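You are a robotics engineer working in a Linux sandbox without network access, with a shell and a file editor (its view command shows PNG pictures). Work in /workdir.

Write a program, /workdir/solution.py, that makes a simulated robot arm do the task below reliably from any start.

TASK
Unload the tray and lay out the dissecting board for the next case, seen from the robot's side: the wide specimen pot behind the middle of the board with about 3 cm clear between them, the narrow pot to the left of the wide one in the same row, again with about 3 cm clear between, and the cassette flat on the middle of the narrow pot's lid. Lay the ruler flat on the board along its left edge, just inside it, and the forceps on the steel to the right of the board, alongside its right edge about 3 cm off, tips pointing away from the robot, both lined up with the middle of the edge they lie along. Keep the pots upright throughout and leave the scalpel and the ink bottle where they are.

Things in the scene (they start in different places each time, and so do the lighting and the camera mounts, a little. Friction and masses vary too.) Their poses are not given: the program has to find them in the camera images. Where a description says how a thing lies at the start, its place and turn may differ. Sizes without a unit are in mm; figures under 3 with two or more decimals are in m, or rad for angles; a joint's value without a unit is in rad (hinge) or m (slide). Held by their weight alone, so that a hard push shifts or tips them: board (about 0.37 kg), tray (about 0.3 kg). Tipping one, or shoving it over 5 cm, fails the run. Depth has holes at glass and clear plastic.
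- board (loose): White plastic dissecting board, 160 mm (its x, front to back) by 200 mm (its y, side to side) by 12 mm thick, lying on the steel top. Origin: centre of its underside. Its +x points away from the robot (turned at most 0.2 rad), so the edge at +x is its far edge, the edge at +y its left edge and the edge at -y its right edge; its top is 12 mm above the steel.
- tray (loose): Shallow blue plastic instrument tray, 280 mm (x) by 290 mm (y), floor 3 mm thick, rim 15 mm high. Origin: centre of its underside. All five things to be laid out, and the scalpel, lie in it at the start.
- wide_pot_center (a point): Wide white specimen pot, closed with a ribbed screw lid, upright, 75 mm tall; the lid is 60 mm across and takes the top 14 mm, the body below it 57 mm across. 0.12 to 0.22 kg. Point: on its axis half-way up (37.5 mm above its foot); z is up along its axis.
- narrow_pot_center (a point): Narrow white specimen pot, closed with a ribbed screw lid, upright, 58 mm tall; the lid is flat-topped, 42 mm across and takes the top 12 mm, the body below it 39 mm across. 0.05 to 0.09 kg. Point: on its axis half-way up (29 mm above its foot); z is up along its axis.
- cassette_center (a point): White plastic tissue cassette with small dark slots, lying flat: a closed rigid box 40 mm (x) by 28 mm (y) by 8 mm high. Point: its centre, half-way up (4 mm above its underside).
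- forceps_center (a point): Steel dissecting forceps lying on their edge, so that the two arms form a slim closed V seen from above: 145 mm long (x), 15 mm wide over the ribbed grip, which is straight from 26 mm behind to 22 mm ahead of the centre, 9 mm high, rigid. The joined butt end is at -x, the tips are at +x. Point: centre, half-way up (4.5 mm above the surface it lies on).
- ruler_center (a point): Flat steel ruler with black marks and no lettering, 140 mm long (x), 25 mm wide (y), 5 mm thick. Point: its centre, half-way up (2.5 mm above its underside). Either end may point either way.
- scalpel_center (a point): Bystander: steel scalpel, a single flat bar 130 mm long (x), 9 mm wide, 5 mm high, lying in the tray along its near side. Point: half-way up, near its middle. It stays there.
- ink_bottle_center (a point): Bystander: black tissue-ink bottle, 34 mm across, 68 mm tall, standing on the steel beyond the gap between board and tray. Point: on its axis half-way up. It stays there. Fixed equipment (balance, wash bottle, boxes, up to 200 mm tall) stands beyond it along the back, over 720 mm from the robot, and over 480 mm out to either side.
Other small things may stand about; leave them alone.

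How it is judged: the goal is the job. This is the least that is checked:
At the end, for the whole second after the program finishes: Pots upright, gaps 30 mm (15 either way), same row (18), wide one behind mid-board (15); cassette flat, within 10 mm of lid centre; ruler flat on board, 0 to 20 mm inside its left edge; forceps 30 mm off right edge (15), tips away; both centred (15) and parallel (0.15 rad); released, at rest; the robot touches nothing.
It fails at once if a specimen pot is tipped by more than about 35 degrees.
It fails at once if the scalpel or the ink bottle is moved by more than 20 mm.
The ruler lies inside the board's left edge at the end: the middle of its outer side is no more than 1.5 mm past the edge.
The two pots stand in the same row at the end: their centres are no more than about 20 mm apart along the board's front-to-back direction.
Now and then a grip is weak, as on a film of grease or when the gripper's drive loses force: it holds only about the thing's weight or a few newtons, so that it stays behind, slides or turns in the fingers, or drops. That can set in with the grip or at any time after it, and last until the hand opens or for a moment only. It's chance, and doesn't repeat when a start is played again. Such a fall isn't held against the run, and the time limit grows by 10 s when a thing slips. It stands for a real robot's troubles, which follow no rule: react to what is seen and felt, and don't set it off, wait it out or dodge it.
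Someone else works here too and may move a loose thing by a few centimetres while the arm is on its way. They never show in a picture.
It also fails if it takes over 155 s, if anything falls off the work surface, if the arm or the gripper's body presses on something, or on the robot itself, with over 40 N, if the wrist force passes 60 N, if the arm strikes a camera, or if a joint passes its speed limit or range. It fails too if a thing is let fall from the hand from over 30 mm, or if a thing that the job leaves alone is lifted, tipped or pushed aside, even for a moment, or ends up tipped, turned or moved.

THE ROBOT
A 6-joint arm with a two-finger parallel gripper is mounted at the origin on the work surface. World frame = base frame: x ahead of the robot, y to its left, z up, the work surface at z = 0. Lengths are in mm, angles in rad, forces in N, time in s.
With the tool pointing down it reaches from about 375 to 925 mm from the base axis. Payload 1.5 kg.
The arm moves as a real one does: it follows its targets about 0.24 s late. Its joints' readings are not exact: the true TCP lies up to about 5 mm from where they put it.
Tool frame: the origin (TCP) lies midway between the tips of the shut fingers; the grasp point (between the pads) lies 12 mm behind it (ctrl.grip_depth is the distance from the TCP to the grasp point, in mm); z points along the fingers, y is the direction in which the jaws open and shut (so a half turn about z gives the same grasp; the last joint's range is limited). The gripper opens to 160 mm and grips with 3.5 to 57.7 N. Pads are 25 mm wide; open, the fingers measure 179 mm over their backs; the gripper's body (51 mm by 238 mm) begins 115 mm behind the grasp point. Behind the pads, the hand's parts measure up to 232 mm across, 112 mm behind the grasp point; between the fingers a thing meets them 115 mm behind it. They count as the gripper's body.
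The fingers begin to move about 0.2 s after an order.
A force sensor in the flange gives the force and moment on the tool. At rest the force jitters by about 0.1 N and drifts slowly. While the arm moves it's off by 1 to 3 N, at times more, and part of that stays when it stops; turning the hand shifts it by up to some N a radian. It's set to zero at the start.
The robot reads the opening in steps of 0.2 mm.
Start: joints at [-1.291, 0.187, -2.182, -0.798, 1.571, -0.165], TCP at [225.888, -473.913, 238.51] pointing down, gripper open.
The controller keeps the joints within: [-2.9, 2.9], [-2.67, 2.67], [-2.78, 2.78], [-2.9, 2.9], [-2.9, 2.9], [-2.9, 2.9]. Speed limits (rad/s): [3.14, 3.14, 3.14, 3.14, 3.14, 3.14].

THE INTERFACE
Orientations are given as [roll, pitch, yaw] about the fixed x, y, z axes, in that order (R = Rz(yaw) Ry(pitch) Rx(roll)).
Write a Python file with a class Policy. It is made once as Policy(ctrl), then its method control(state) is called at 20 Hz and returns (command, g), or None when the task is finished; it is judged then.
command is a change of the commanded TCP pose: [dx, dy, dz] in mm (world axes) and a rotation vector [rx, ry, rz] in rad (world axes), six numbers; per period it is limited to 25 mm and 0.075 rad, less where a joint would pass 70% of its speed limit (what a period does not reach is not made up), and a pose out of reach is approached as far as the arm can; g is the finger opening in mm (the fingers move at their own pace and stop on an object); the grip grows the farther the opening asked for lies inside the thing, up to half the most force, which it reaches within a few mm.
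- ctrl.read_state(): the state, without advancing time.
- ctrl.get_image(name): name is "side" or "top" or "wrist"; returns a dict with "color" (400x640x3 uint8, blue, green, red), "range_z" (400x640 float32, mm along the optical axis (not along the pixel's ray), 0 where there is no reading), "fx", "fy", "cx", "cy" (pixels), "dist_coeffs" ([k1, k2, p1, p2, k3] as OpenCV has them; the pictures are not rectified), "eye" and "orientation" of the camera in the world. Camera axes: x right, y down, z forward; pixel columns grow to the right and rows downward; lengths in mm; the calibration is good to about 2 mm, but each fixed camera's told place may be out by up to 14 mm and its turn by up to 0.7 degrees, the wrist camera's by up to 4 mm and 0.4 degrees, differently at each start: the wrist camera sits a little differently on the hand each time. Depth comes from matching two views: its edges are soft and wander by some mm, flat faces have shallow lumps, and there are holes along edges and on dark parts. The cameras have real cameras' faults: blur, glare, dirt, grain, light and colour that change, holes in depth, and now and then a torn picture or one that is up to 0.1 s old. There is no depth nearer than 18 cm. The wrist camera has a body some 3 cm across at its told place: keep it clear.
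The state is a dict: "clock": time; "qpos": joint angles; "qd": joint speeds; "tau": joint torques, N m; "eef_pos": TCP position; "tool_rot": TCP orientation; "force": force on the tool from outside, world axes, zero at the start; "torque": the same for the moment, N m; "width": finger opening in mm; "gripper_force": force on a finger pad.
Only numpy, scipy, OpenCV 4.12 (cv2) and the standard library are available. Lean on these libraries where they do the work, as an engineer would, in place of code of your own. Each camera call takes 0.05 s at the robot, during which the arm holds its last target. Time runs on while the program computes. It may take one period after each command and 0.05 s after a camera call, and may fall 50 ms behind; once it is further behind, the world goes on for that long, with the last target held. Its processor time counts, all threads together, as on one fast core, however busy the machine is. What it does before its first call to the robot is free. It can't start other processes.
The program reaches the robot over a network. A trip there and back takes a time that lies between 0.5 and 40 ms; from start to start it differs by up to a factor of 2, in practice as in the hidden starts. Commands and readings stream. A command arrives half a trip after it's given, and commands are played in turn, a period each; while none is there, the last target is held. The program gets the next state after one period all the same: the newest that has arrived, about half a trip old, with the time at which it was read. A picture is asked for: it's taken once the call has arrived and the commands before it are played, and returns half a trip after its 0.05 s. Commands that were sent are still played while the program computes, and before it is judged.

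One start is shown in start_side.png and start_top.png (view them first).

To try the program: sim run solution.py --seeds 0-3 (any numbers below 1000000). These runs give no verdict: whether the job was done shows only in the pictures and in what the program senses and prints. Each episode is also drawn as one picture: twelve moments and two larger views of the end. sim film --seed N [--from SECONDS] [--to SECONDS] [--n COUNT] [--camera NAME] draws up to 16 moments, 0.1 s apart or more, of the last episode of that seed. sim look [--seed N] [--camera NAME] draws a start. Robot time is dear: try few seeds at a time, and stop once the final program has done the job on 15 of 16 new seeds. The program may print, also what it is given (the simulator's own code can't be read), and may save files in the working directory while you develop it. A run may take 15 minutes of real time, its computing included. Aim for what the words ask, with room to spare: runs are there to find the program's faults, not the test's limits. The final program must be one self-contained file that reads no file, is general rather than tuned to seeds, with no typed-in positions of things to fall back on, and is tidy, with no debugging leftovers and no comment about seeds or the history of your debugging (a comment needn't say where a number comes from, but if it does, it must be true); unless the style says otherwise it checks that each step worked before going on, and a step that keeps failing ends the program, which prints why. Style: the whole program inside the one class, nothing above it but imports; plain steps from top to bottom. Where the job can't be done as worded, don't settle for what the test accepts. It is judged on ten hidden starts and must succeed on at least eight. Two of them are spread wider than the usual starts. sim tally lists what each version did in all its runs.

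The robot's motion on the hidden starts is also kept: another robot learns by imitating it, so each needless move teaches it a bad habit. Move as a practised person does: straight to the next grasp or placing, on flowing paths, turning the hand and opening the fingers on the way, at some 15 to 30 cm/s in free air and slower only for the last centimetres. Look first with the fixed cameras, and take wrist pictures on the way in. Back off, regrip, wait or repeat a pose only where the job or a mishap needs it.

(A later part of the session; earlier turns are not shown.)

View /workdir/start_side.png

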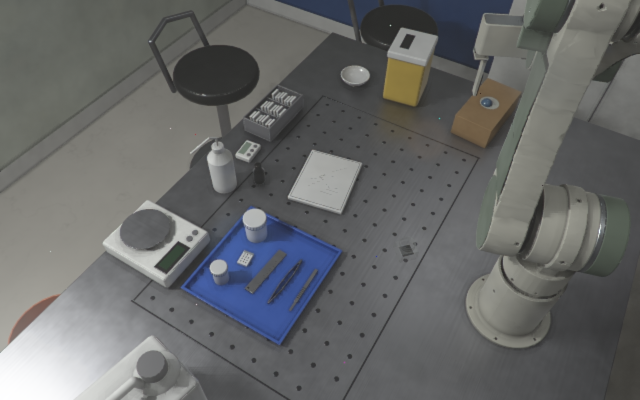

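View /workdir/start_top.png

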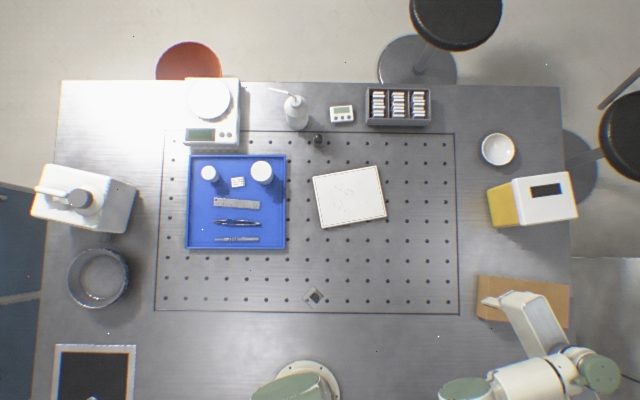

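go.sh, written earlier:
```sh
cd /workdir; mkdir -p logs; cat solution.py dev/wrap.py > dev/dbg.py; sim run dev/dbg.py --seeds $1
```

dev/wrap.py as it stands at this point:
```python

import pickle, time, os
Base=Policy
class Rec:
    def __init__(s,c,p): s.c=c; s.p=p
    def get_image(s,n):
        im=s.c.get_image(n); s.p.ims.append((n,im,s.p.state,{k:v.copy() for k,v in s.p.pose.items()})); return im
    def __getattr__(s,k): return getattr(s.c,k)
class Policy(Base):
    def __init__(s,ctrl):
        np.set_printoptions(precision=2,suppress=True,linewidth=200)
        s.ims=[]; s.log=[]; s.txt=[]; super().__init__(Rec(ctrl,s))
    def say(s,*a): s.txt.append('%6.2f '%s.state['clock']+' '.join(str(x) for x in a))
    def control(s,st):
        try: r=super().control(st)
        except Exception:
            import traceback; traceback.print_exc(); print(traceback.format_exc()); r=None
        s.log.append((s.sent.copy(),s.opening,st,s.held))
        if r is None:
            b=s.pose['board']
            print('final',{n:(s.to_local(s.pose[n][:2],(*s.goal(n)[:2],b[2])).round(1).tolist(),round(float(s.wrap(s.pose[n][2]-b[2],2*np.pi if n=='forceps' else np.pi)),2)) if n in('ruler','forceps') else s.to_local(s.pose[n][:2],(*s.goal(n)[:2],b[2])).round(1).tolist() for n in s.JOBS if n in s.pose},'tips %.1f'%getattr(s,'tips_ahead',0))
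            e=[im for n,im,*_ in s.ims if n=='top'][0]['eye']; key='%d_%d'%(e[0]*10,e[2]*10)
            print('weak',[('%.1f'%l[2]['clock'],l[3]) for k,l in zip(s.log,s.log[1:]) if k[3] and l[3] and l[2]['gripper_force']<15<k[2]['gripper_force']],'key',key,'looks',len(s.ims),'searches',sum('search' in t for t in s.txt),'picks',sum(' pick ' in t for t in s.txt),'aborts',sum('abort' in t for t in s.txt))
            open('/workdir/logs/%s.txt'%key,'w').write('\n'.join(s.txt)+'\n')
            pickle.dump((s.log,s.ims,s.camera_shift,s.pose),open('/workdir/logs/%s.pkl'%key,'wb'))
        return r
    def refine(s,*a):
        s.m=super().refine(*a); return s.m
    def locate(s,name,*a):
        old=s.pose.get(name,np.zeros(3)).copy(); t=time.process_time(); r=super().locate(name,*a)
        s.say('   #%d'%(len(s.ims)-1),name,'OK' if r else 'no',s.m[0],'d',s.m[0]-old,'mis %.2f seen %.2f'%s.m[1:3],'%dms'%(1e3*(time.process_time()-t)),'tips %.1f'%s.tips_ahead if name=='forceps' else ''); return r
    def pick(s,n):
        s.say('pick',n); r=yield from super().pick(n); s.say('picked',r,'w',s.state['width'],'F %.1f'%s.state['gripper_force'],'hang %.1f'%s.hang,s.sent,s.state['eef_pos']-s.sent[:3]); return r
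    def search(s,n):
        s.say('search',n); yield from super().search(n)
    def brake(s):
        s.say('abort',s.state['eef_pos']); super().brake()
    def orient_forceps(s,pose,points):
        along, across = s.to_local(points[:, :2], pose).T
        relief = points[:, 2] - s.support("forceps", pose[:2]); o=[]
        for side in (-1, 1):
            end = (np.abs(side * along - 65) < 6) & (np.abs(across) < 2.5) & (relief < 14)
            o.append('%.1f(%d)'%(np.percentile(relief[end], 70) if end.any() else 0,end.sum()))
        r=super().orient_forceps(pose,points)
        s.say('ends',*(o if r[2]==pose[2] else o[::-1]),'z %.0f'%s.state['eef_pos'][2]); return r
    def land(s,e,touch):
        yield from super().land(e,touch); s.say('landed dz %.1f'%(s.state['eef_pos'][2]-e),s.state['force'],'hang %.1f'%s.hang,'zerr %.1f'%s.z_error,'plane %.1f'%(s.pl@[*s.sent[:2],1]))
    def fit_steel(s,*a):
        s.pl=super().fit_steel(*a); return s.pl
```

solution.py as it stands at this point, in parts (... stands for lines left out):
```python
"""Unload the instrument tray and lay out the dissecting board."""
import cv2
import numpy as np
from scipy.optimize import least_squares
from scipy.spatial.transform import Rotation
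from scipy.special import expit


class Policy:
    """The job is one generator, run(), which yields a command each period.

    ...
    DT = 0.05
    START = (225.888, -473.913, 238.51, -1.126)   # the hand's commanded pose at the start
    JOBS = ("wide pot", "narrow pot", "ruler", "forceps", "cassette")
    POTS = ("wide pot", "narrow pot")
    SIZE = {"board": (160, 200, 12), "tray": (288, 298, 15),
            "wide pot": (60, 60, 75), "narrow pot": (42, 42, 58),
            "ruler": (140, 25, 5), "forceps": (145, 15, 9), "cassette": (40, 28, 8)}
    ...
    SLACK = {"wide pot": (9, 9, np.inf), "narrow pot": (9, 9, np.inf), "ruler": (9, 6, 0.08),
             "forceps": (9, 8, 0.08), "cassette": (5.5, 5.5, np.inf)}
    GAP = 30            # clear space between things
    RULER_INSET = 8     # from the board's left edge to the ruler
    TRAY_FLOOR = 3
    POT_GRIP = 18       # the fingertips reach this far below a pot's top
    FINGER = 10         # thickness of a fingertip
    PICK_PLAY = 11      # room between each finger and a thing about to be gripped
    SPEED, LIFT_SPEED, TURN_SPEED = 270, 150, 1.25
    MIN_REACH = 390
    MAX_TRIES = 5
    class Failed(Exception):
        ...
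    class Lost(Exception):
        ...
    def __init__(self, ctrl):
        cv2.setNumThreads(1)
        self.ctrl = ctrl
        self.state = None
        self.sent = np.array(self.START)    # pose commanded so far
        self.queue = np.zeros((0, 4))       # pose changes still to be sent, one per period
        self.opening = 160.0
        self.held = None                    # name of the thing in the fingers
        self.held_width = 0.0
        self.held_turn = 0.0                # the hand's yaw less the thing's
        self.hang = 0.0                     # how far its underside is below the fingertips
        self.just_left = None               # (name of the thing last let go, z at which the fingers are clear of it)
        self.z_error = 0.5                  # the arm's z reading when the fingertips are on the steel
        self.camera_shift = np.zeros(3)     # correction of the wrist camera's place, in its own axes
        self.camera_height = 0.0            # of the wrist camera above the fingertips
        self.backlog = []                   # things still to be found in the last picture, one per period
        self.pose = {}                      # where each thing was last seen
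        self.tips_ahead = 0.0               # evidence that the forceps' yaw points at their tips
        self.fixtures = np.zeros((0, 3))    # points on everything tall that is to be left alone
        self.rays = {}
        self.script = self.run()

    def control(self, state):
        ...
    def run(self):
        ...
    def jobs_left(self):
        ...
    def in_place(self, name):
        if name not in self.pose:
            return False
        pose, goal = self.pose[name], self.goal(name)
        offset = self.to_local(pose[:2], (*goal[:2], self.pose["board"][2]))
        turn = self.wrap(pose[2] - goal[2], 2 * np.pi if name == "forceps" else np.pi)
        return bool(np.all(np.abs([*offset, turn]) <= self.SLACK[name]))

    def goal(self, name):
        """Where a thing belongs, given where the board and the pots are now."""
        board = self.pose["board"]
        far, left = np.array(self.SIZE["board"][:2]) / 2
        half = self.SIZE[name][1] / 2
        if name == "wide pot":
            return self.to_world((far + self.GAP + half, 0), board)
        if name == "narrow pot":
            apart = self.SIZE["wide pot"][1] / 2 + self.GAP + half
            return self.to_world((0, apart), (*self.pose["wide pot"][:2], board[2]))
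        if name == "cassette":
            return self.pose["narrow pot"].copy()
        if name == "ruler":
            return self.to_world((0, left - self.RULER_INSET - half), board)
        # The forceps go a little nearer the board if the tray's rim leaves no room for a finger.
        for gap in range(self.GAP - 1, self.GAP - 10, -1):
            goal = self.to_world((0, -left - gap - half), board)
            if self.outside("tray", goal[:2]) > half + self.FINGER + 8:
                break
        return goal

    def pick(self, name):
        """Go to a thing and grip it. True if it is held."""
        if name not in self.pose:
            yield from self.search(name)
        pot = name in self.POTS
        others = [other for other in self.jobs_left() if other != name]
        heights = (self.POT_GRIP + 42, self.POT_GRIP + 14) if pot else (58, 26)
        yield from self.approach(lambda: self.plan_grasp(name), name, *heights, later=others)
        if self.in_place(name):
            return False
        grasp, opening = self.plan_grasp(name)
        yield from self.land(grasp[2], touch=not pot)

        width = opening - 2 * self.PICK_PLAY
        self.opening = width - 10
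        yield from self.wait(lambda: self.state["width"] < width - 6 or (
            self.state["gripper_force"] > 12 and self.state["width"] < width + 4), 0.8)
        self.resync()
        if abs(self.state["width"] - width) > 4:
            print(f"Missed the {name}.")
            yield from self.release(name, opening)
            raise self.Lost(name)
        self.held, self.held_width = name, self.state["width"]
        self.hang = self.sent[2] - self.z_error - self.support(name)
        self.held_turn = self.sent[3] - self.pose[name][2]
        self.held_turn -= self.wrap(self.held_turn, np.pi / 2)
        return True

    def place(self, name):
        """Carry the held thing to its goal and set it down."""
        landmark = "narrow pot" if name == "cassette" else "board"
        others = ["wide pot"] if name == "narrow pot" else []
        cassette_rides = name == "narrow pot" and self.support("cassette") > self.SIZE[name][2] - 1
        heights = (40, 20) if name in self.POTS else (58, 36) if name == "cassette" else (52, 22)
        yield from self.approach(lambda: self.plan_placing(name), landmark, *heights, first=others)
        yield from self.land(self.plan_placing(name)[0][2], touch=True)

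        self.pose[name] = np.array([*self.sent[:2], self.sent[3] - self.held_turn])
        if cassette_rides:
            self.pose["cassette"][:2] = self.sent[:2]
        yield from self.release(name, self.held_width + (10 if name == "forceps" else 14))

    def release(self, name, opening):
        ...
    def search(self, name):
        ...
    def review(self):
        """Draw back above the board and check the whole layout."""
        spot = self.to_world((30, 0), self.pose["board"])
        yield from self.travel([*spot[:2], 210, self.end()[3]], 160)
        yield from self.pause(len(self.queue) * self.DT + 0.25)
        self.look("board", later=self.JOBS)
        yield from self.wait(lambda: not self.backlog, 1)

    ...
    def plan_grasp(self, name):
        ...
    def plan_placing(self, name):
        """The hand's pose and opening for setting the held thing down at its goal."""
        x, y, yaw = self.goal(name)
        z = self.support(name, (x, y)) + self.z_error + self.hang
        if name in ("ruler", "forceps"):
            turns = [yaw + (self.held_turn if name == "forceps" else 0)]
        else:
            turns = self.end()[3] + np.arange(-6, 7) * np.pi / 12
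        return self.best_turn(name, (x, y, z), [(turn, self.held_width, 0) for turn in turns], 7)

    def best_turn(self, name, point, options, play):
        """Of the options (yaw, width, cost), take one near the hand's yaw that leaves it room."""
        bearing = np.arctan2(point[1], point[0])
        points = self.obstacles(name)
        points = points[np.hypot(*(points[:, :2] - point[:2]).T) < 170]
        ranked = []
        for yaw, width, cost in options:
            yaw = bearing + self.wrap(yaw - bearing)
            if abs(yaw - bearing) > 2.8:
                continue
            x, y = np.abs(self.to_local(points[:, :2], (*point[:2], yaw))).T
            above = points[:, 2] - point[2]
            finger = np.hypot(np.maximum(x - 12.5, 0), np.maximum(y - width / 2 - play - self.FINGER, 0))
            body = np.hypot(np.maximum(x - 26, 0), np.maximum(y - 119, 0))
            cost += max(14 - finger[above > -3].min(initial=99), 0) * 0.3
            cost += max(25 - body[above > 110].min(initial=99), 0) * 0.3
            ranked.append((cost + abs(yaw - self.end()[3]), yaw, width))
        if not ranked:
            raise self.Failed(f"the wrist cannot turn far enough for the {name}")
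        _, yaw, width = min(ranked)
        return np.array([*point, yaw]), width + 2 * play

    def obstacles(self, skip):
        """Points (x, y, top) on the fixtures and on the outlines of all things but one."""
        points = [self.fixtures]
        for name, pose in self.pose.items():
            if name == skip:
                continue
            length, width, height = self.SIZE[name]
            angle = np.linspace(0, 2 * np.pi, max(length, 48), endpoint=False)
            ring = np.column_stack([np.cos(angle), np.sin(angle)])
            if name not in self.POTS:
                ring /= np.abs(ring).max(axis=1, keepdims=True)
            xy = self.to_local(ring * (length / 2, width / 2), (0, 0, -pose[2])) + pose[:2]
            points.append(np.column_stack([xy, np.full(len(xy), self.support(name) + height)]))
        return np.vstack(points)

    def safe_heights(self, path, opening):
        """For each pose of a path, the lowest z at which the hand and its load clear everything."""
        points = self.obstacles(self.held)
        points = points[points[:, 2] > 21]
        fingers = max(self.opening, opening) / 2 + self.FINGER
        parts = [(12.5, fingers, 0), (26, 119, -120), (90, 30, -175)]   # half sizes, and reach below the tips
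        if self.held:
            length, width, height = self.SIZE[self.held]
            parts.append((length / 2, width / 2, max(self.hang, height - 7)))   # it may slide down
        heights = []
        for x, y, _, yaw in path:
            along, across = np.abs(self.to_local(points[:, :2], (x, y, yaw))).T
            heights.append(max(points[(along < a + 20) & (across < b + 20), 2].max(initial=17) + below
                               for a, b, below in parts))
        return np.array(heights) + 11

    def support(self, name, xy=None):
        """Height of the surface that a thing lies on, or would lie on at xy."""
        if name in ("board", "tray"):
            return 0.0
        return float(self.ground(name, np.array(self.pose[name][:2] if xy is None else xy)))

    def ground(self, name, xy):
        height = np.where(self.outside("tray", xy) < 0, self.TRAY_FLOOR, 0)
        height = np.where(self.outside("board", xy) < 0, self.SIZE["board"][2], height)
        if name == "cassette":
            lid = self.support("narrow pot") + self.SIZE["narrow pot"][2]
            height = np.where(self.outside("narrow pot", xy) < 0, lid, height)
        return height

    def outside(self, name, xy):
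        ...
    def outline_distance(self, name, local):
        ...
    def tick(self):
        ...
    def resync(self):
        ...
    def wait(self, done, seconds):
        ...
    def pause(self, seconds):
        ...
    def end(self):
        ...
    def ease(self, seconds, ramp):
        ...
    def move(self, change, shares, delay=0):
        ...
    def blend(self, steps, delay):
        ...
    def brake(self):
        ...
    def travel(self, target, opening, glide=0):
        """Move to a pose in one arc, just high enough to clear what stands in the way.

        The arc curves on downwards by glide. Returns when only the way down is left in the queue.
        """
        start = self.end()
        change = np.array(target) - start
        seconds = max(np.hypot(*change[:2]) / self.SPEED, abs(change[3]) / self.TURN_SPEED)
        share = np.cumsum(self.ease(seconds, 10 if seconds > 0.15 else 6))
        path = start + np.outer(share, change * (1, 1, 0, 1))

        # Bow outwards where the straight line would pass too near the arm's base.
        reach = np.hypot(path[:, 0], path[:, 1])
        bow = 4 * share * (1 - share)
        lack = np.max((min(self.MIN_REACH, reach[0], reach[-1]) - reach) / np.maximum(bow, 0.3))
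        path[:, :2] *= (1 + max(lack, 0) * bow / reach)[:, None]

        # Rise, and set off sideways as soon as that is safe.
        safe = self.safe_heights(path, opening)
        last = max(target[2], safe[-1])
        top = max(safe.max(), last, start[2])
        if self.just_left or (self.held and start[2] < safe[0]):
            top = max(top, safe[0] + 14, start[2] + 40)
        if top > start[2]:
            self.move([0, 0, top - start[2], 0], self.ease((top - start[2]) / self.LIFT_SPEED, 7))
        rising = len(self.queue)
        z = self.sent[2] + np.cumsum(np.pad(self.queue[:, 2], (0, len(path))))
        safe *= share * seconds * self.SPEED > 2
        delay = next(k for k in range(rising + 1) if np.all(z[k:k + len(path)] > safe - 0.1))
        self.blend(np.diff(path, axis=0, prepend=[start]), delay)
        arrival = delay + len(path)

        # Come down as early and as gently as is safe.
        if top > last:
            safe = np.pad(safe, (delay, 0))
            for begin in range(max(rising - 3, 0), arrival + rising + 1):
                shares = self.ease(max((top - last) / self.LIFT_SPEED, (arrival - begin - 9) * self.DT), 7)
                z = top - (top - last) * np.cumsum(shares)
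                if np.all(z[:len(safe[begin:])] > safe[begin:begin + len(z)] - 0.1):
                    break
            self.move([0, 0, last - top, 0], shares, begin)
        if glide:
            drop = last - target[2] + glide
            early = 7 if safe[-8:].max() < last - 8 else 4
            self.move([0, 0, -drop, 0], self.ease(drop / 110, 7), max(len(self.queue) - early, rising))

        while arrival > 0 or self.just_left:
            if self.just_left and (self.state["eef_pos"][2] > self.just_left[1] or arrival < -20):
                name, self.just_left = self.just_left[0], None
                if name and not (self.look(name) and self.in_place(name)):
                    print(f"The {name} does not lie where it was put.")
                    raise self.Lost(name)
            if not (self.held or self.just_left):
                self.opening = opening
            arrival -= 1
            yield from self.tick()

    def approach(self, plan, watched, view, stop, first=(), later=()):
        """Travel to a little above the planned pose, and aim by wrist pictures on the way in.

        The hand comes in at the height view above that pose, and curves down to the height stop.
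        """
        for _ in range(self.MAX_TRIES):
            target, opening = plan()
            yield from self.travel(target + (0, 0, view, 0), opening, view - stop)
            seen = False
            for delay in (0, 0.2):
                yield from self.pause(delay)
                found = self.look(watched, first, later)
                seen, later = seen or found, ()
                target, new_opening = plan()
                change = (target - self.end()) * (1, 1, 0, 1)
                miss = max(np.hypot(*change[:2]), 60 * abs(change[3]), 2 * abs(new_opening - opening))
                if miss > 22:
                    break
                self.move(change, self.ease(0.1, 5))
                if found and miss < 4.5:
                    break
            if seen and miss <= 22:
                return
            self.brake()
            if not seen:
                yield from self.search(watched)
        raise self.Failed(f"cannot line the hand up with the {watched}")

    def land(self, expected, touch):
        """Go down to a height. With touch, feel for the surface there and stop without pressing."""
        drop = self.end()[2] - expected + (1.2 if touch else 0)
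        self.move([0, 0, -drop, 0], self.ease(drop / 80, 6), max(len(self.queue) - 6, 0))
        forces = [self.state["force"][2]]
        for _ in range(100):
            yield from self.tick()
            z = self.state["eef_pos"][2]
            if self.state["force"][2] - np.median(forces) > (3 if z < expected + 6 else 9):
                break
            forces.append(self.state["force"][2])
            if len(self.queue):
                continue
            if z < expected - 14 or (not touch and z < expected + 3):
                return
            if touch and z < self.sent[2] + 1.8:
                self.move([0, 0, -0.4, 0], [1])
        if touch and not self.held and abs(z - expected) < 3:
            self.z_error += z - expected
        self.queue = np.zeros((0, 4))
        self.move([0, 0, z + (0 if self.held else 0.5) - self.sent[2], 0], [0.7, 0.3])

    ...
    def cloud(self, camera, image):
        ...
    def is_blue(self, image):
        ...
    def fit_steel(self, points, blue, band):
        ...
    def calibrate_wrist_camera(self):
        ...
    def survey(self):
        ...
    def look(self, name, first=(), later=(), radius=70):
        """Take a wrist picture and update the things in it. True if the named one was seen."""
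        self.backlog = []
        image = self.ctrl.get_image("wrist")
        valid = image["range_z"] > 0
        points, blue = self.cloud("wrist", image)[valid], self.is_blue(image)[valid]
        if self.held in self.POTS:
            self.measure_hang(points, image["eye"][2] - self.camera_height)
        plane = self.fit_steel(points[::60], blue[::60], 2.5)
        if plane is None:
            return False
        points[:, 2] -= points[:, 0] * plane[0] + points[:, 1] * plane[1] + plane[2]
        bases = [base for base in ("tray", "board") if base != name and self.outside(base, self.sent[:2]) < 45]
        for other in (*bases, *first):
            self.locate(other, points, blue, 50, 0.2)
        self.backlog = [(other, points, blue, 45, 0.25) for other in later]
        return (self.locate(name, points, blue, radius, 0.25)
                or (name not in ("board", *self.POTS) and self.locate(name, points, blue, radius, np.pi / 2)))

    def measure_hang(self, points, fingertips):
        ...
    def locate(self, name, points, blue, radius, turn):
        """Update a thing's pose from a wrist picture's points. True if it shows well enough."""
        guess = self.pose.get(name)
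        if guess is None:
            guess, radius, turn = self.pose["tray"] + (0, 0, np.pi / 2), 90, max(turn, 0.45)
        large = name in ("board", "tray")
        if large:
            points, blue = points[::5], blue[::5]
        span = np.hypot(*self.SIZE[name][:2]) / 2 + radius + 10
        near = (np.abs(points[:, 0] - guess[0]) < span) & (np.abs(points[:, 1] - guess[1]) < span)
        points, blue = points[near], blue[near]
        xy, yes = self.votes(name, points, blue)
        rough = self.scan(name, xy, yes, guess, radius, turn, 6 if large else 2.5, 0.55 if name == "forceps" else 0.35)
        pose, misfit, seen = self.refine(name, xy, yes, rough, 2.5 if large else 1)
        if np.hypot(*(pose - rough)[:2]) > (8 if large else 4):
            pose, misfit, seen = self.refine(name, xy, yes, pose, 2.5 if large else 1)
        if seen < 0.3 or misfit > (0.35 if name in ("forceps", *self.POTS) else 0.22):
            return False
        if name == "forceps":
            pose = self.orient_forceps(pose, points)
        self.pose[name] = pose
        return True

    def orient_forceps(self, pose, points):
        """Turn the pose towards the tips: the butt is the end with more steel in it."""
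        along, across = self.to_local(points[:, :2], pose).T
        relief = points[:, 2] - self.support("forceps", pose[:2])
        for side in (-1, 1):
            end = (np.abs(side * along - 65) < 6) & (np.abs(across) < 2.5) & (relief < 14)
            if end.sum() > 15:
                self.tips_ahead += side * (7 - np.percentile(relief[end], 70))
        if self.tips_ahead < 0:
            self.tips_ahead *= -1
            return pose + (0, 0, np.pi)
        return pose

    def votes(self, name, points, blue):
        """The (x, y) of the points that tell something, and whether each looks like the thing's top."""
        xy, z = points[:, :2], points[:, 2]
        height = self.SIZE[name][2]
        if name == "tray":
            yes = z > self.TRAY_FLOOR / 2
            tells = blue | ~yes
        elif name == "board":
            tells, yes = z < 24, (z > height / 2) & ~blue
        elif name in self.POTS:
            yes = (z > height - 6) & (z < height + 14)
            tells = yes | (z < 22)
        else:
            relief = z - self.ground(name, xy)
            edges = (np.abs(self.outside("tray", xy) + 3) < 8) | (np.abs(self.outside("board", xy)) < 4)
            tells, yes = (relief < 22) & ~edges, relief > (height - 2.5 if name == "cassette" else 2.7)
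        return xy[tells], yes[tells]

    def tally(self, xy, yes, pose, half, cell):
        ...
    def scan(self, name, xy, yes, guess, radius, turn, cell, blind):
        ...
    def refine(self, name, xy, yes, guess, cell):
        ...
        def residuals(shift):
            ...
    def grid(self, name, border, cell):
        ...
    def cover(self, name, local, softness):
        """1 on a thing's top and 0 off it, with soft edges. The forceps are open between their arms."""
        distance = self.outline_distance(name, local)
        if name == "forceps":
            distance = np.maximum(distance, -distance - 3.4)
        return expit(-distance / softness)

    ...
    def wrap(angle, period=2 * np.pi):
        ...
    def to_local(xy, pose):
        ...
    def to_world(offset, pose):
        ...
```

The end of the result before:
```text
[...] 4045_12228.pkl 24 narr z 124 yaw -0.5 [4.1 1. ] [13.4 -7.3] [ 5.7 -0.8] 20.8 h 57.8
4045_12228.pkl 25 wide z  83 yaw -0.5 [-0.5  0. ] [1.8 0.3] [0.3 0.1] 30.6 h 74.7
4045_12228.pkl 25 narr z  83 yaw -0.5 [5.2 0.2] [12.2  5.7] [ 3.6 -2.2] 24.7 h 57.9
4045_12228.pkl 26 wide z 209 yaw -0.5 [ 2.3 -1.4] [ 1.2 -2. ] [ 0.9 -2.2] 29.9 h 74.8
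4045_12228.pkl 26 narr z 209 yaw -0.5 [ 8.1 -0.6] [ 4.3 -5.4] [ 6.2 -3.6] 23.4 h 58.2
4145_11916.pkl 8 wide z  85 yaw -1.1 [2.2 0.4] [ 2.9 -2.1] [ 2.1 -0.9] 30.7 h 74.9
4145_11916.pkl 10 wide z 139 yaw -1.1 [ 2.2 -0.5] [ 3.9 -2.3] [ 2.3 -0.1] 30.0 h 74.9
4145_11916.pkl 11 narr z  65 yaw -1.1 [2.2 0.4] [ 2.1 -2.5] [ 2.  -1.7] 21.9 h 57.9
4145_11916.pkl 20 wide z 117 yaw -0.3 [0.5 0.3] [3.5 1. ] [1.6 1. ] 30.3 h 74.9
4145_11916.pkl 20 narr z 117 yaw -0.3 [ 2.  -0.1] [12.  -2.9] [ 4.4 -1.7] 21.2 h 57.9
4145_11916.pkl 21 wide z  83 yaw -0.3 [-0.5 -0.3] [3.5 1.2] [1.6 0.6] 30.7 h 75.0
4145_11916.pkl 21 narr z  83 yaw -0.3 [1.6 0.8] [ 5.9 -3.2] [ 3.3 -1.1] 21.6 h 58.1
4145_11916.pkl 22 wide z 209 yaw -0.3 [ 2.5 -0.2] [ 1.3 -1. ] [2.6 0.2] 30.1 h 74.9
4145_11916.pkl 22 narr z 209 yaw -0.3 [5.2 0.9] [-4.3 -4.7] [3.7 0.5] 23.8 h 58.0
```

```bash
cd /workdir; cat > dev/ed.py <<'E'
s=open('/workdir/solution.py').read()
def cut(a,b,new):
    global s
    i=s.index(a); j=s.index(b,i); s=s[:i]+new+s[j:]
def rep(a,b):
    global s
    assert s.count(a)==1,(a,s.count(a)); s=s.replace(a,b)
def save(): open('/workdir/solution.py','w').write(s)
E
cd dev; python3 - <<'E'
from ed import *
rep("from scipy.spatial.transform","from scipy.spatial import KDTree\nfrom scipy.spatial.transform")
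rep('''        self.tips_ahead = 0.0 ''','''        self.shift = {}                     # how far a goal has given way to something standing too near
        self.tips_ahead = 0.0 ''')
cut("    def goal(self","    def pick(",'''    def goal(self, name):
        """Where a thing belongs, given where the board and the pots are now."""
        board = self.pose["board"]
        far, left = np.array(self.SIZE["board"][:2]) / 2
        half = self.SIZE[name][1] / 2
        anchor, offset = {
            "wide pot": ("board", (far + self.GAP + half - 1, 0)),
            "narrow pot": ("wide pot", (0, self.SIZE["wide pot"][1] / 2 + self.GAP + half - 1)),
            "cassette": ("narrow pot", (0, 0)),
            "ruler": ("board", (0, left - self.RULER_INSET - half)),
            "forceps": ("board", (0, -left - self.GAP - half + 2))}[name]
        return self.to_world(np.add(offset, self.shift.get(name, 0)), (*self.pose[anchor][:2], board[2]))

''')
rep('''        yield from self.land(grasp[2], touch=not pot)
''','''        if name == "ruler":     # so thin that the fingertips must feel for the surface
            yield from self.land(grasp[2], touch=True)
            yield from self.pause(0.1)
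        else:
            yield from self.land(grasp[2] + 2, touch=False)
''')
cut('''        landmark = "narrow pot" if''','''        self.pose[name] = np.array([*self.sent[:2]''','''        landmark = {"narrow pot": "wide pot", "cassette": "narrow pot"}.get(name, "board")
        others = ["board"] if name == "narrow pot" else []
        cassette_rides = name == "narrow pot" and self.support("cassette") > self.SIZE[name][2] - 1
        heights = (40, 20) if name in self.POTS else (62, 40) if name == "cassette" else (52, 22)
        for _ in range(3):
            yield from self.approach(lambda: self.plan_placing(name), landmark, *heights, first=others)
            height = self.plan_placing(name)[0][2]
            yield from self.land(height, touch=True)
            if self.end()[2] < height + self.POT_GRIP + 3:
                break
            self.move([0, 0, 25, 0], self.ease(0.2, 5))
        else:
            raise self.Failed(f"something is in the way of the {name}")
        if np.hypot(*self.shift.get(name, (0, 0))) > 3:
            print(f"Too little room for the {name}: it is set {np.hypot(*self.shift[name]):.0f} mm off its place.")

''')
rep('''        self.look("board", later=self.JOBS)
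        yield from self.wait(lambda: not self.backlog, 1)
''','''        before = dict(self.pose)
        self.look("board", later=self.JOBS)
        yield from self.wait(lambda: not self.backlog, 1)
        for name, pose in before.items():       # close-up pictures are the more exact, unless it has moved
            if np.hypot(*(self.pose[name] - pose)[:2]) < 6 and abs(self.pose[name][2] - pose[2]) < 0.06:
                self.pose[name] = pose
''')
rep('''        x, y, yaw = self.goal(name)
''','''        self.make_room(name)
        x, y, yaw = self.goal(name)
''')
rep('''    def best_turn(''','''    def make_room(self, name):
        """Shift a goal by the least that keeps the thing off the fixtures and the tray, 10 mm at most."""
        # Circles (x, y, radius) to keep free. The wide pot leaves most of the room the narrow one needs.
        circles = {"wide pot": [(0, 0, 37), (0, 80, 23)], "narrow pot": [(0, 0, 28)],
                   "forceps": [(70, 0, 10), (-70, 0, 10), (35, 0, 13), (-35, 0, 13), (0, -7.5, 19)]}.get(name)
        if circles is None:
            return
        circles = np.array(circles)
        self.shift[name] = np.zeros(2)
        points = self.to_local(np.vstack([self.fixtures, self.outline("tray")])[:, :2], self.goal(name))
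        shifts = np.indices((11, 11)).reshape(2, -1).T * 2.0 - 10
        room = KDTree(points).query(shifts[:, None] + circles[:, :2], distance_upper_bound=40)[0]
        lack = np.maximum(circles[:, 2] - room, 0)
        self.shift[name] = shifts[np.argmin((shifts ** 2).sum(axis=1) + 12 * (lack ** 2).sum(axis=1))]

    def best_turn(''')
cut('''        points = [self.fixtures]
''',"    def safe_heights",'''        return np.vstack([self.fixtures, *(self.outline(name) for name in self.pose if name != skip)])

    def outline(self, name):
        length, width, height = self.SIZE[name]
        angle = np.linspace(0, 2 * np.pi, max(length, 48), endpoint=False)
        ring = np.column_stack([np.cos(angle), np.sin(angle)])
        if name not in self.POTS:
            ring /= np.abs(ring).max(axis=1, keepdims=True)
        xy = self.to_local(ring * (length / 2, width / 2), (0, 0, -self.pose[name][2])) + self.pose[name][:2]
        return np.column_stack([xy, np.full(len(xy), self.support(name) + height)])

''')
rep('''            return 0.0
        return float(self.ground(name, np.array(self.pose[name][:2] if xy is None else xy)))

    def ground(self, name, xy):
''','''            return 0.0
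        return float(self.ground(name, np.array(self.pose[name][:2] if xy is None else xy)))

    def ground(self, name, xy, overhang=0):
''')
rep('''self.outside("narrow pot", xy) < 0, lid''','''self.outside("narrow pot", xy) < overhang, lid''')
rep("relief = z - self.ground(name, xy)","relief = z - self.ground(name, xy, overhang=10 * (self.support(name) > 50 if name in self.pose else 0))")
rep("relief = z - self.ground(name, xy, overhang=10 * (self.support(name) > 50 if name in self.pose else 0))",
 '''on_lid = name == "cassette" and self.support(name) > self.SIZE["board"][2]
            relief = z - self.ground(name, xy, overhang=10 * on_lid)''')
rep('''            drop = last - target[2] + glide
''','')
rep("self.move([0, 0, -drop, 0], self.ease(drop / 110, 7), max","self.move([0, 0, -glide, 0], self.ease(glide / 110, 7), max")
rep('''        for _ in range(self.MAX_TRIES):
            target, opening = plan()''','''        seen = False
        for _ in range(self.MAX_TRIES):
            target, opening = plan()''')
rep('''view - stop)
            seen = False
''','''view - stop)
''')
rep('''                yield from self.search(watched)
''','''                yield from self.search(watched)
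                seen = True
''')
rep("(not touch and z < expected + 3)","(not touch and z < expected + 2.5)")
rep("z + (0 if self.held else 0.5)","z + (0 if self.held else 1.1)")
rep('''        return (self.locate(name, points, blue, radius, 0.25)
                or (name not in ("board", *self.POTS) and self.locate(name, points, blue, radius, np.pi / 2)))
''','''        seen = (self.locate(name, points, blue, radius, 0.25)
                or (name not in ("board", *self.POTS) and self.locate(name, points, blue, radius, np.pi / 2)))
        if self.held in ("forceps", *self.POTS):
            self.update_fixtures(points[::3])
        return seen

    def update_fixtures(self, points):
        """Replace what the top camera showed around the hand by what the wrist camera shows."""
        hand = (*self.state["eef_pos"][:2], self.state["tool_rot"][2])
        along, across = np.abs(self.to_local(points[:, :2], hand)).T
        length, width, _ = self.SIZE[self.held]
        load = (along < length / 2 + 14) & (across < width / 2 + 26) & (
            points[:, 2] > self.state["eef_pos"][2] - self.hang - 15)
        points = points[~load & (np.hypot(along, across) < 170)]
        cell = (1000, 1)
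        cells, first, count = np.unique(np.round(points[:, :2] / 4) @ cell, return_index=True, return_counts=True)
        kept = self.fixtures[~np.isin(np.round(self.fixtures[:, :2] / 4) @ cell, cells[count > 2])]
        tall = points[first[count > 2]]
        tall = tall[tall[:, 2] > 24]
        for pot in self.POTS:
            tall = tall[(self.outside(pot, tall[:, :2]) > 10) | (pot == self.held)]
        self.fixtures = np.vstack([kept, tall])
''')
cut('''        rough = self.scan(name, xy, yes, guess, radius, turn, 6''','''        if name == "forceps":
            pose = self.orient''','''

        def settle(rough):
            fit = self.refine(name, xy, yes, rough, 2.5 if large else 1)
            if np.hypot(*(fit[0] - rough)[:2]) > (8 if large else 4):
                fit = self.refine(name, xy, yes, fit[0], 2.5 if large else 1)
            return fit

        # A large thing is seldom all in sight: it is moved no more than the picture demands.
        pose, misfit, seen = settle(guess) if large else (guess, np.inf, 0)
        if misfit > 0.06:
            blind = 0.55 if name == "forceps" else 0.35
            fit = settle(self.scan(name, xy, yes, guess, radius, turn, 6 if large else 2.5, blind))
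            if fit[1] < misfit - 0.04:
                pose, misfit, seen = fit
        moved = np.hypot(*(pose - guess)[:2])
        if misfit > (0.35 if name in ("forceps", *self.POTS) else 0.22):
            return False
        if seen < (0.45 if name in self.POTS else 0.3):
            return name in self.POTS and seen > 0.06 and moved < 5      # a sliver of lid can only confirm
''')
cut('''        """Turn the pose towards the tips''','''        if self.tips_ahead < 0''','''        """Turn the pose towards the tips: near its end the butt is solid and stands higher than they do."""
        along, across = self.to_local(points[:, :2], pose).T
        relief = points[:, 2] - self.support("forceps", pose[:2])
        for side in (-1, 1):
            end = (np.abs(side * along - 62) < 6) & (np.abs(across) < 1.5) & (relief < 14)
            if end.sum() > 12:
                self.tips_ahead += side * (6.2 - relief[end].mean()) * min(end.sum() / 60, 1) ** 2
''')
save()
w=open('wrap.py').read()
w=w.replace("end = (np.abs(side * along - 65) < 6) & (np.abs(across) < 2.5)","end = (np.abs(side * along - 62) < 6) & (np.abs(across) < 1.5)").replace("np.percentile(relief[end], 70)","relief[end].mean()")
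w=w.replace("'OK' if r else 'no',s.m[0],'d',s.m[0]-old","'OK' if r else 'no',s.m[0],'d',s.m[0]-old,'kept' if r and np.all(s.pose[name]==old) else ''")
w=w.replace("print('weak'","tr=[p['tray'] for *_,p in s.ims[6:] if 'tray' in p]; print('tray',s.pose['tray']-tr[0],end=' '); print('weak'")
open('wrap.py','w').write(w)
E
cd ..; sed -i -z 's/\n\n\n        def settle/\n\n        def settle/' solution.py; mkdir -p old; mv logs/* old; sh dev/go.sh 2,4,6,7
```

```text
seed 2: ran (44.46 s, 0.16 s of it while the program computed)
  peaks (forces smoothed over 0.04 s; joint_speed as a share of its limit): {'wrist_N': 7.71, 'joint_speed': 0.52}; upsets: ['board was moved 19 mm at 6.3 s']
  printed:
    The board is laid out.
    final {'wide pot': [-0.9, 0.8], 'narrow pot': [1.5, 0.7], 'ruler': ([0.8, -0.2], -0.01), 'forceps': ([4.0, -1.0], 0.01), 'cassette': [-0.5, 1.4]} tips 3.8
    tray [ 3.79 -0.53  0.01] weak [] key 4045_12228 looks 22 searches 0 picks 5 aborts 0
seed 4: ran (39.24 s, 0.16 s of it while the program computed)
  peaks (forces smoothed over 0.04 s; joint_speed as a share of its limit): {'wrist_N': 6.43, 'joint_speed': 0.51}
  printed:
    Too little room for the wide pot: it is set 14 mm off its place.
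    Too little room for the narrow pot: it is set 8 mm off its place.
    Too little room for the forceps: it is set 4 mm off its place.
    The board is laid out.
    final {'wide pot': [-2.3, 0.6], 'narrow pot': [1.8, 1.5], 'ruler': ([-0.1, 0.6], -0.0), 'forceps': ([-6.4, -0.6], 0.01), 'cassette': [1.1, -0.1]} tips 5.3
    tray [ 1.81  2.32 -0.01] weak [('11.6', 'narrow pot')] key 3904_12045 looks 22 searches 0 picks 5 aborts 0
seed 6: ran (40.09 s, 0.17 s of it while the program computed)
  peaks (forces smoothed over 0.04 s; joint_speed as a share of its limit): {'wrist_N': 8.33, 'joint_speed': 0.51}
  printed:
    The board is laid out.
    final {'wide pot': [-0.6, -1.3], 'narrow pot': [3.3, 1.8], 'ruler': ([1.8, 1.2], -0.02), 'forceps': ([1.4, 0.6], -0.0), 'cassette': [1.6, 1.0]} tips 6.1
    tray [ 2.94 -2.3  -0.  ] weak [] key 4254_12036 looks 22 searches 0 picks 5 aborts 0
seed 7: ran (41.58 s, 0.15 s of it while the program computed)
  peaks (forces smoothed over 0.04 s; joint_speed as a share of its limit): {'wrist_N': 10.03, 'joint_speed': 0.53}
  printed:
    The board is laid out.
    final {'wide pot': [1.1, -0.6], 'narrow pot': [0.2, -0.8], 'ruler': ([-0.1, -0.5], 0.0), 'forceps': ([1.2, 2.6], 0.0), 'cassette': [0.6, -0.8]} tips 6.0
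    tray [ 3.29 -6.7   0.01] weak [] key 3833_11918 looks 23 searches 0 picks 5 aborts 0
seed 2 drawn, picture: /workdir/pics/film_31_2.png
seed 4 drawn, picture: /workdir/pics/film_31_4.png
seed 6 drawn, picture: /workdir/pics/film_31_6.png
seed 7 drawn, picture: /workdir/pics/film_31_7.png
4 run
```

```bash
cd /workdir; cat logs/3904_12045.txt; grep -E "cassette|landed" logs/4045*.txt
```

View /workdir/pics/film_31_4.png

```text
  0.00 pick wide pot
  2.75    #4 tray OK [ 573.52 -127.09   -0.11] d [ 5.78 -3.94 -0.  ]  mis 0.07 seen 0.33 19ms 
  2.75    #4 wide pot OK [ 632.02 -196.11   -0.11] d [ 1.73 -0.56  0.  ]  mis 0.08 seen 0.99 7ms 
  2.88    #4 ruler no [ 548.11 -134.19    1.16] d [ 39.62 -20.47  -0.25]  mis 0.04 seen 0.00 12ms 
  2.93    #4 forceps no [ 573.93 -134.06    1.45] d [ 573.93 -134.06    1.45]  mis 0.02 seen 0.17 33ms tips 0.0
  2.98    #4 cassette OK [660.83 -45.95   0.76] d [ 5.67 -6.54  0.13]  mis 0.10 seen 0.54 5ms 
  3.68 landed dz 1.8 [ 0.72  0.51 -0.3 ] hang 0.0 zerr 0.5 plane -2.1
  4.08 picked True w 59.527 F 28.9 hang 59.0 [ 632.02 -196.11   62.5    -1.13] [ 0.23 -0.25  0.52]
  6.53    #5 board OK [576.91 183.23  -0.19] d [ 2.53 -3.8  -0.02]  mis 0.01 seen 0.47 8ms 
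  6.82    #6 board OK [575.92 183.52  -0.17] d [-0.99  0.29  0.01]  mis 0.00 seen 0.50 4ms 
  7.70 landed dz 0.8 [-0.33  0.25  2.54] hang 59.0 zerr 0.5 plane -1.9
  7.95 pick narrow pot
  8.50    #7 wide pot OK [702.94 151.39   0.44] d [1.72 0.14 0.  ]  mis 0.13 seen 1.00 12ms 
  9.73    #8 tray OK [ 572.49 -130.71   -0.12] d [-1.69 -3.28 -0.01]  mis 0.13 seen 0.62 19ms 
  9.73    #8 narrow pot OK [ 643.   -115.65   -0.11] d [ 4.23 -1.26  0.  ]  mis 0.04 seen 1.00 8ms 
  9.87    #8 ruler OK [ 512.67 -119.39    1.42] d [ 4.18 -5.67  0.01]  mis 0.01 seen 0.88 16ms 
  9.92 ends 7.5(61) 0.0(0) z 91
  9.92    #8 forceps OK [ 573.22 -125.52    1.48] d [ 573.22 -125.52    1.48]  mis 0.05 seen 0.65 46ms tips 1.3
  9.97    #8 cassette OK [659.96 -44.81   0.7 ] d [-0.88  1.14 -0.06]  mis 0.02 seen 0.87 7ms 
 10.67 landed dz 1.7 [ 0.39  0.2  -0.17] hang 0.0 zerr 0.5 plane -2.2
 11.07 picked True w 41.211 F 28.9 hang 42.0 [ 643.   -115.65   45.5    -1.13] [ 0.26 -0.1   0.48]
 13.12    #9 board no [580.42 183.42  -0.22] d [ 4.5  -0.1  -0.05]  mis 0.04 seen 0.19 3ms 
 13.12    #9 board no [580.42 183.42  -0.22] d [ 4.5  -0.1  -0.05]  mis 0.04 seen 0.19 3ms 
 13.12    #9 wide pot OK [701.2  151.16   0.44] d [-1.74 -0.23  0.  ]  mis 0.04 seen 0.99 7ms 
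 16.10 landed dz -7.3 [ 1.12 -1.46  4.35] hang 42.0 zerr 0.5 plane -1.7
 16.35 pick ruler
 16.90    #10 board no [584.91 186.47  -0.25] d [ 8.98  2.94 -0.07]  mis 0.07 seen 0.07 15ms 
 16.90    #10 narrow pot OK [709.11 232.57   1.49] d [1.88 1.24 0.  ]  mis 0.21 seen 1.00 12ms 
 18.78    #11 tray OK [ 577.79 -122.78   -0.08] d [5.35 8.01 0.04]  mis 0.10 seen 0.62 24ms 
 18.78    #11 ruler OK [ 513.31 -120.      1.42] d [ 0.64 -0.61  0.  ]  mis 0.01 seen 0.61 24ms 
 18.92 ends 0.0(0) 4.9(73) z 54
 18.92    #11 forceps OK [ 575.29 -124.02    1.47] d [ 2.07  1.5  -0.01]  mis 0.09 seen 0.74 21ms tips 2.5
 18.97    #11 cassette OK [659.81 -45.99   0.75] d [-0.15 -1.17  0.05]  mis 0.01 seen 1.00 7ms 
 19.72 landed dz 0.2 [2.87 2.41 4.05] hang 0.0 zerr 0.7 plane -3.0
 20.22 picked True w 24.341 F 28.9 hang 1.1 [ 513.31 -120.      4.82    1.42] [ 0.62 -0.27 -0.02]
 22.32    #12 board OK [576.75 182.37  -0.17] d [ 0.83 -1.16  0.  ]  mis 0.00 seen 0.71 4ms 
 23.15 landed dz 0.8 [ 1.43 -1.48  3.05] hang 1.1 zerr 0.7 plane -2.5
 23.40 pick forceps
 24.00    #13 board OK [577.11 182.31  -0.17] d [ 0.36 -0.06  0.  ]  mis 0.00 seen 0.71 4ms 
 24.00    #13 ruler OK [591.63 261.07  -0.18] d [ 1.08  0.41 -0.  ]  mis 0.00 seen 0.69 23ms 
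 25.48    #14 tray OK [ 576.2  -124.02   -0.1 ] d [-1.52 -1.35 -0.02]  mis 0.04 seen 0.57 4ms 
 25.48 ends 0.0(0) 4.8(56) z 62
 25.48    #14 forceps OK [ 575.37 -123.5     1.47] d [ 0.08  0.52 -0.  ]  mis 0.05 seen 0.47 27ms tips 3.7
 25.62    #14 cassette OK [660.58 -45.44   0.76] d [0.78 0.54 0.02]  mis 0.02 seen 1.00 11ms 
 26.32 landed dz 1.9 [ 5.1   1.97 -0.33] hang 0.0 zerr 0.7 plane -2.7
 26.72 picked True w 14.701 F 28.8 hang 2.0 [ 575.37 -123.5     5.72    1.47] [ 0.26 -0.08  0.48]
 28.72    #15 tray OK [ 576.05 -125.39   -0.11] d [-0.15 -1.36 -0.01]  mis 0.02 seen 0.60 4ms 
 28.72    #15 board OK [577.69 182.04  -0.17] d [ 0.58 -0.27  0.  ]  mis 0.01 seen 0.76 3ms 
 29.00    #16 tray OK [ 575.93 -125.68   -0.11] d [-0.12 -0.3   0.  ]  mis 0.01 seen 0.50 4ms 
 29.00    #16 board OK [578.11 182.23  -0.17] d [ 0.43  0.2  -0.01]  mis 0.01 seen 0.66 3ms 
 29.83 landed dz 0.2 [ 1.44 -0.85  3.05] hang 2.0 zerr 0.7 plane -3.0
 30.08 pick cassette
 30.63    #17 tray OK [ 576.   -125.11   -0.12] d [ 0.07  0.57 -0.01]  mis 0.01 seen 0.47 4ms 
 30.63    #17 board OK [578.   182.12  -0.17] d [-0.11 -0.11  0.  ]  mis 0.00 seen 0.61 3ms 
 30.63 ends 0.0(0) 4.7(72) z 26
 30.63    #17 forceps OK [555.43  53.24  -0.17] d [0.16 0.51 0.  ]  mis 0.05 seen 0.52 34ms tips 5.2
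 31.62    #18 tray no [ 574.77 -125.01   -0.1 ] d [-1.22  0.1   0.01]  mis 0.02 seen 0.21 7ms 
 31.62    #18 cassette OK [659.44 -44.77   0.77] d [-1.15  0.67  0.  ]  mis 0.01 seen 0.79 11ms 
 32.44 landed dz 1.8 [ 4.41  0.16 -0.45] hang 0.0 zerr 0.7 plane -2.3
 32.84 picked True w 27.715 F 28.8 hang 2.0 [659.44 -44.77   5.72   0.77] [ 0.25 -0.11  0.49]
 34.59    #19 board no [576.43 183.6   -0.18] d [-1.57  1.48 -0.01]  mis 0.00 seen 0.06 4ms 
 34.59    #19 narrow pot OK [709.05 232.51   1.49] d [-0.06 -0.07  0.  ]  mis 0.03 seen 0.68 7ms 
 35.72 landed dz 1.1 [4.13 0.16 2.88] hang 2.0 zerr 0.7 plane -1.8
 36.52    #20 board no [589.61 172.01  -0.02] d [ 11.6  -10.11   0.15]  mis 0.02 seen 0.02 4ms 
 36.52    #20 cassette OK [709.81 233.14   0.75] d [ 0.76  0.63 -0.02]  mis 0.05 seen 0.88 11ms 
 37.59    #21 board OK [575.88 182.68  -0.17] d [-2.13  0.56 -0.  ]  mis 0.00 seen 0.99 4ms 
 37.72    #21 wide pot OK [702.01 150.29   0.44] d [ 0.8  -0.88  0.  ]  mis 0.02 seen 0.99 6ms 
 37.77    #21 narrow pot OK [710.19 232.06   1.49] d [ 1.14 -0.45  0.  ]  mis 0.16 seen 0.99 3ms 
 37.82    #21 ruler OK [591.59 260.35  -0.18] d [-0.03 -0.72 -0.01]  mis 0.02 seen 0.98 13ms 
 37.87 ends 7.3(15) 0.0(0) z 209
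 37.87    #21 forceps OK [549.06  53.03  -0.17] d [-6.37 -0.21  0.  ]  mis 0.11 seen 0.79 16ms tips 5.3
 37.92    #21 cassette OK [710.1  232.24   0.82] d [ 0.29 -0.9   0.07]  mis 0.05 seen 1.00 7ms 
  3.04    #4 cassette OK [ 572.58 -318.18   -0.52] d [-5.26 -1.04  0.11]  mis 0.02 seen 1.00 8ms 
  3.97 landed dz 1.6 [-0.19 -0.4  -0.03] hang 0.0 zerr 0.5 plane 0.4
  7.88 landed dz 0.8 [-1.34 -0.63  2.78] hang 59.0 zerr 0.5 plane 0.7
 11.05    #9 cassette OK [ 573.19 -318.14   -0.51] d [0.61 0.04 0.01]  mis 0.02 seen 1.00 10ms 
 11.75 landed dz 1.8 [ 0.5  -0.2   0.11] hang 0.0 zerr 0.5 plane 0.6
 16.57 landed dz 0.7 [-0.58 -0.36  2.73] hang 42.0 zerr 0.5 plane 1.0
 20.18    #12 cassette OK [ 573.33 -318.89   -0.51] d [ 0.14 -0.75  0.  ]  mis 0.01 seen 1.00 13ms 
 20.93 landed dz 0.5 [-3.02  1.1   4.74] hang 0.0 zerr 1.0 plane -0.2
 25.27 landed dz 0.5 [-0.64  0.71  3.18] hang 1.1 zerr 1.0 plane 0.2
 28.53    #15 cassette OK [ 574.56 -320.99   -0.52] d [ 1.23 -2.1  -0.02]  mis 0.01 seen 0.78 7ms 
 29.23 landed dz 2.0 [-2.05  1.39  0.51] hang 0.0 zerr 1.0 plane -0.5
 32.62 landed dz 0.5 [-0.98  0.68  4.2 ] hang 2.0 zerr 1.0 plane -0.6
 32.92 pick cassette
 35.39    #18 cassette OK [ 575.41 -319.49   -0.55] d [ 0.85  1.5  -0.02]  mis 0.01 seen 0.95 11ms 
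 36.23 landed dz 1.8 [-0.1   0.45 -0.42] hang 0.0 zerr 1.0 plane 0.3
 40.86 landed dz 1.2 [-1.03 -0.1   4.27] hang 2.0 zerr 1.0 plane 1.0
 41.71    #20 cassette OK [681.43 329.41  -0.56] d [-0.29  1.43 -0.01]  mis 0.03 seen 0.95 11ms 
 43.12    #21 cassette OK [683.54 326.49  -0.55] d [ 2.11 -2.92  0.01]  mis 0.06 seen 0.99 6ms
```

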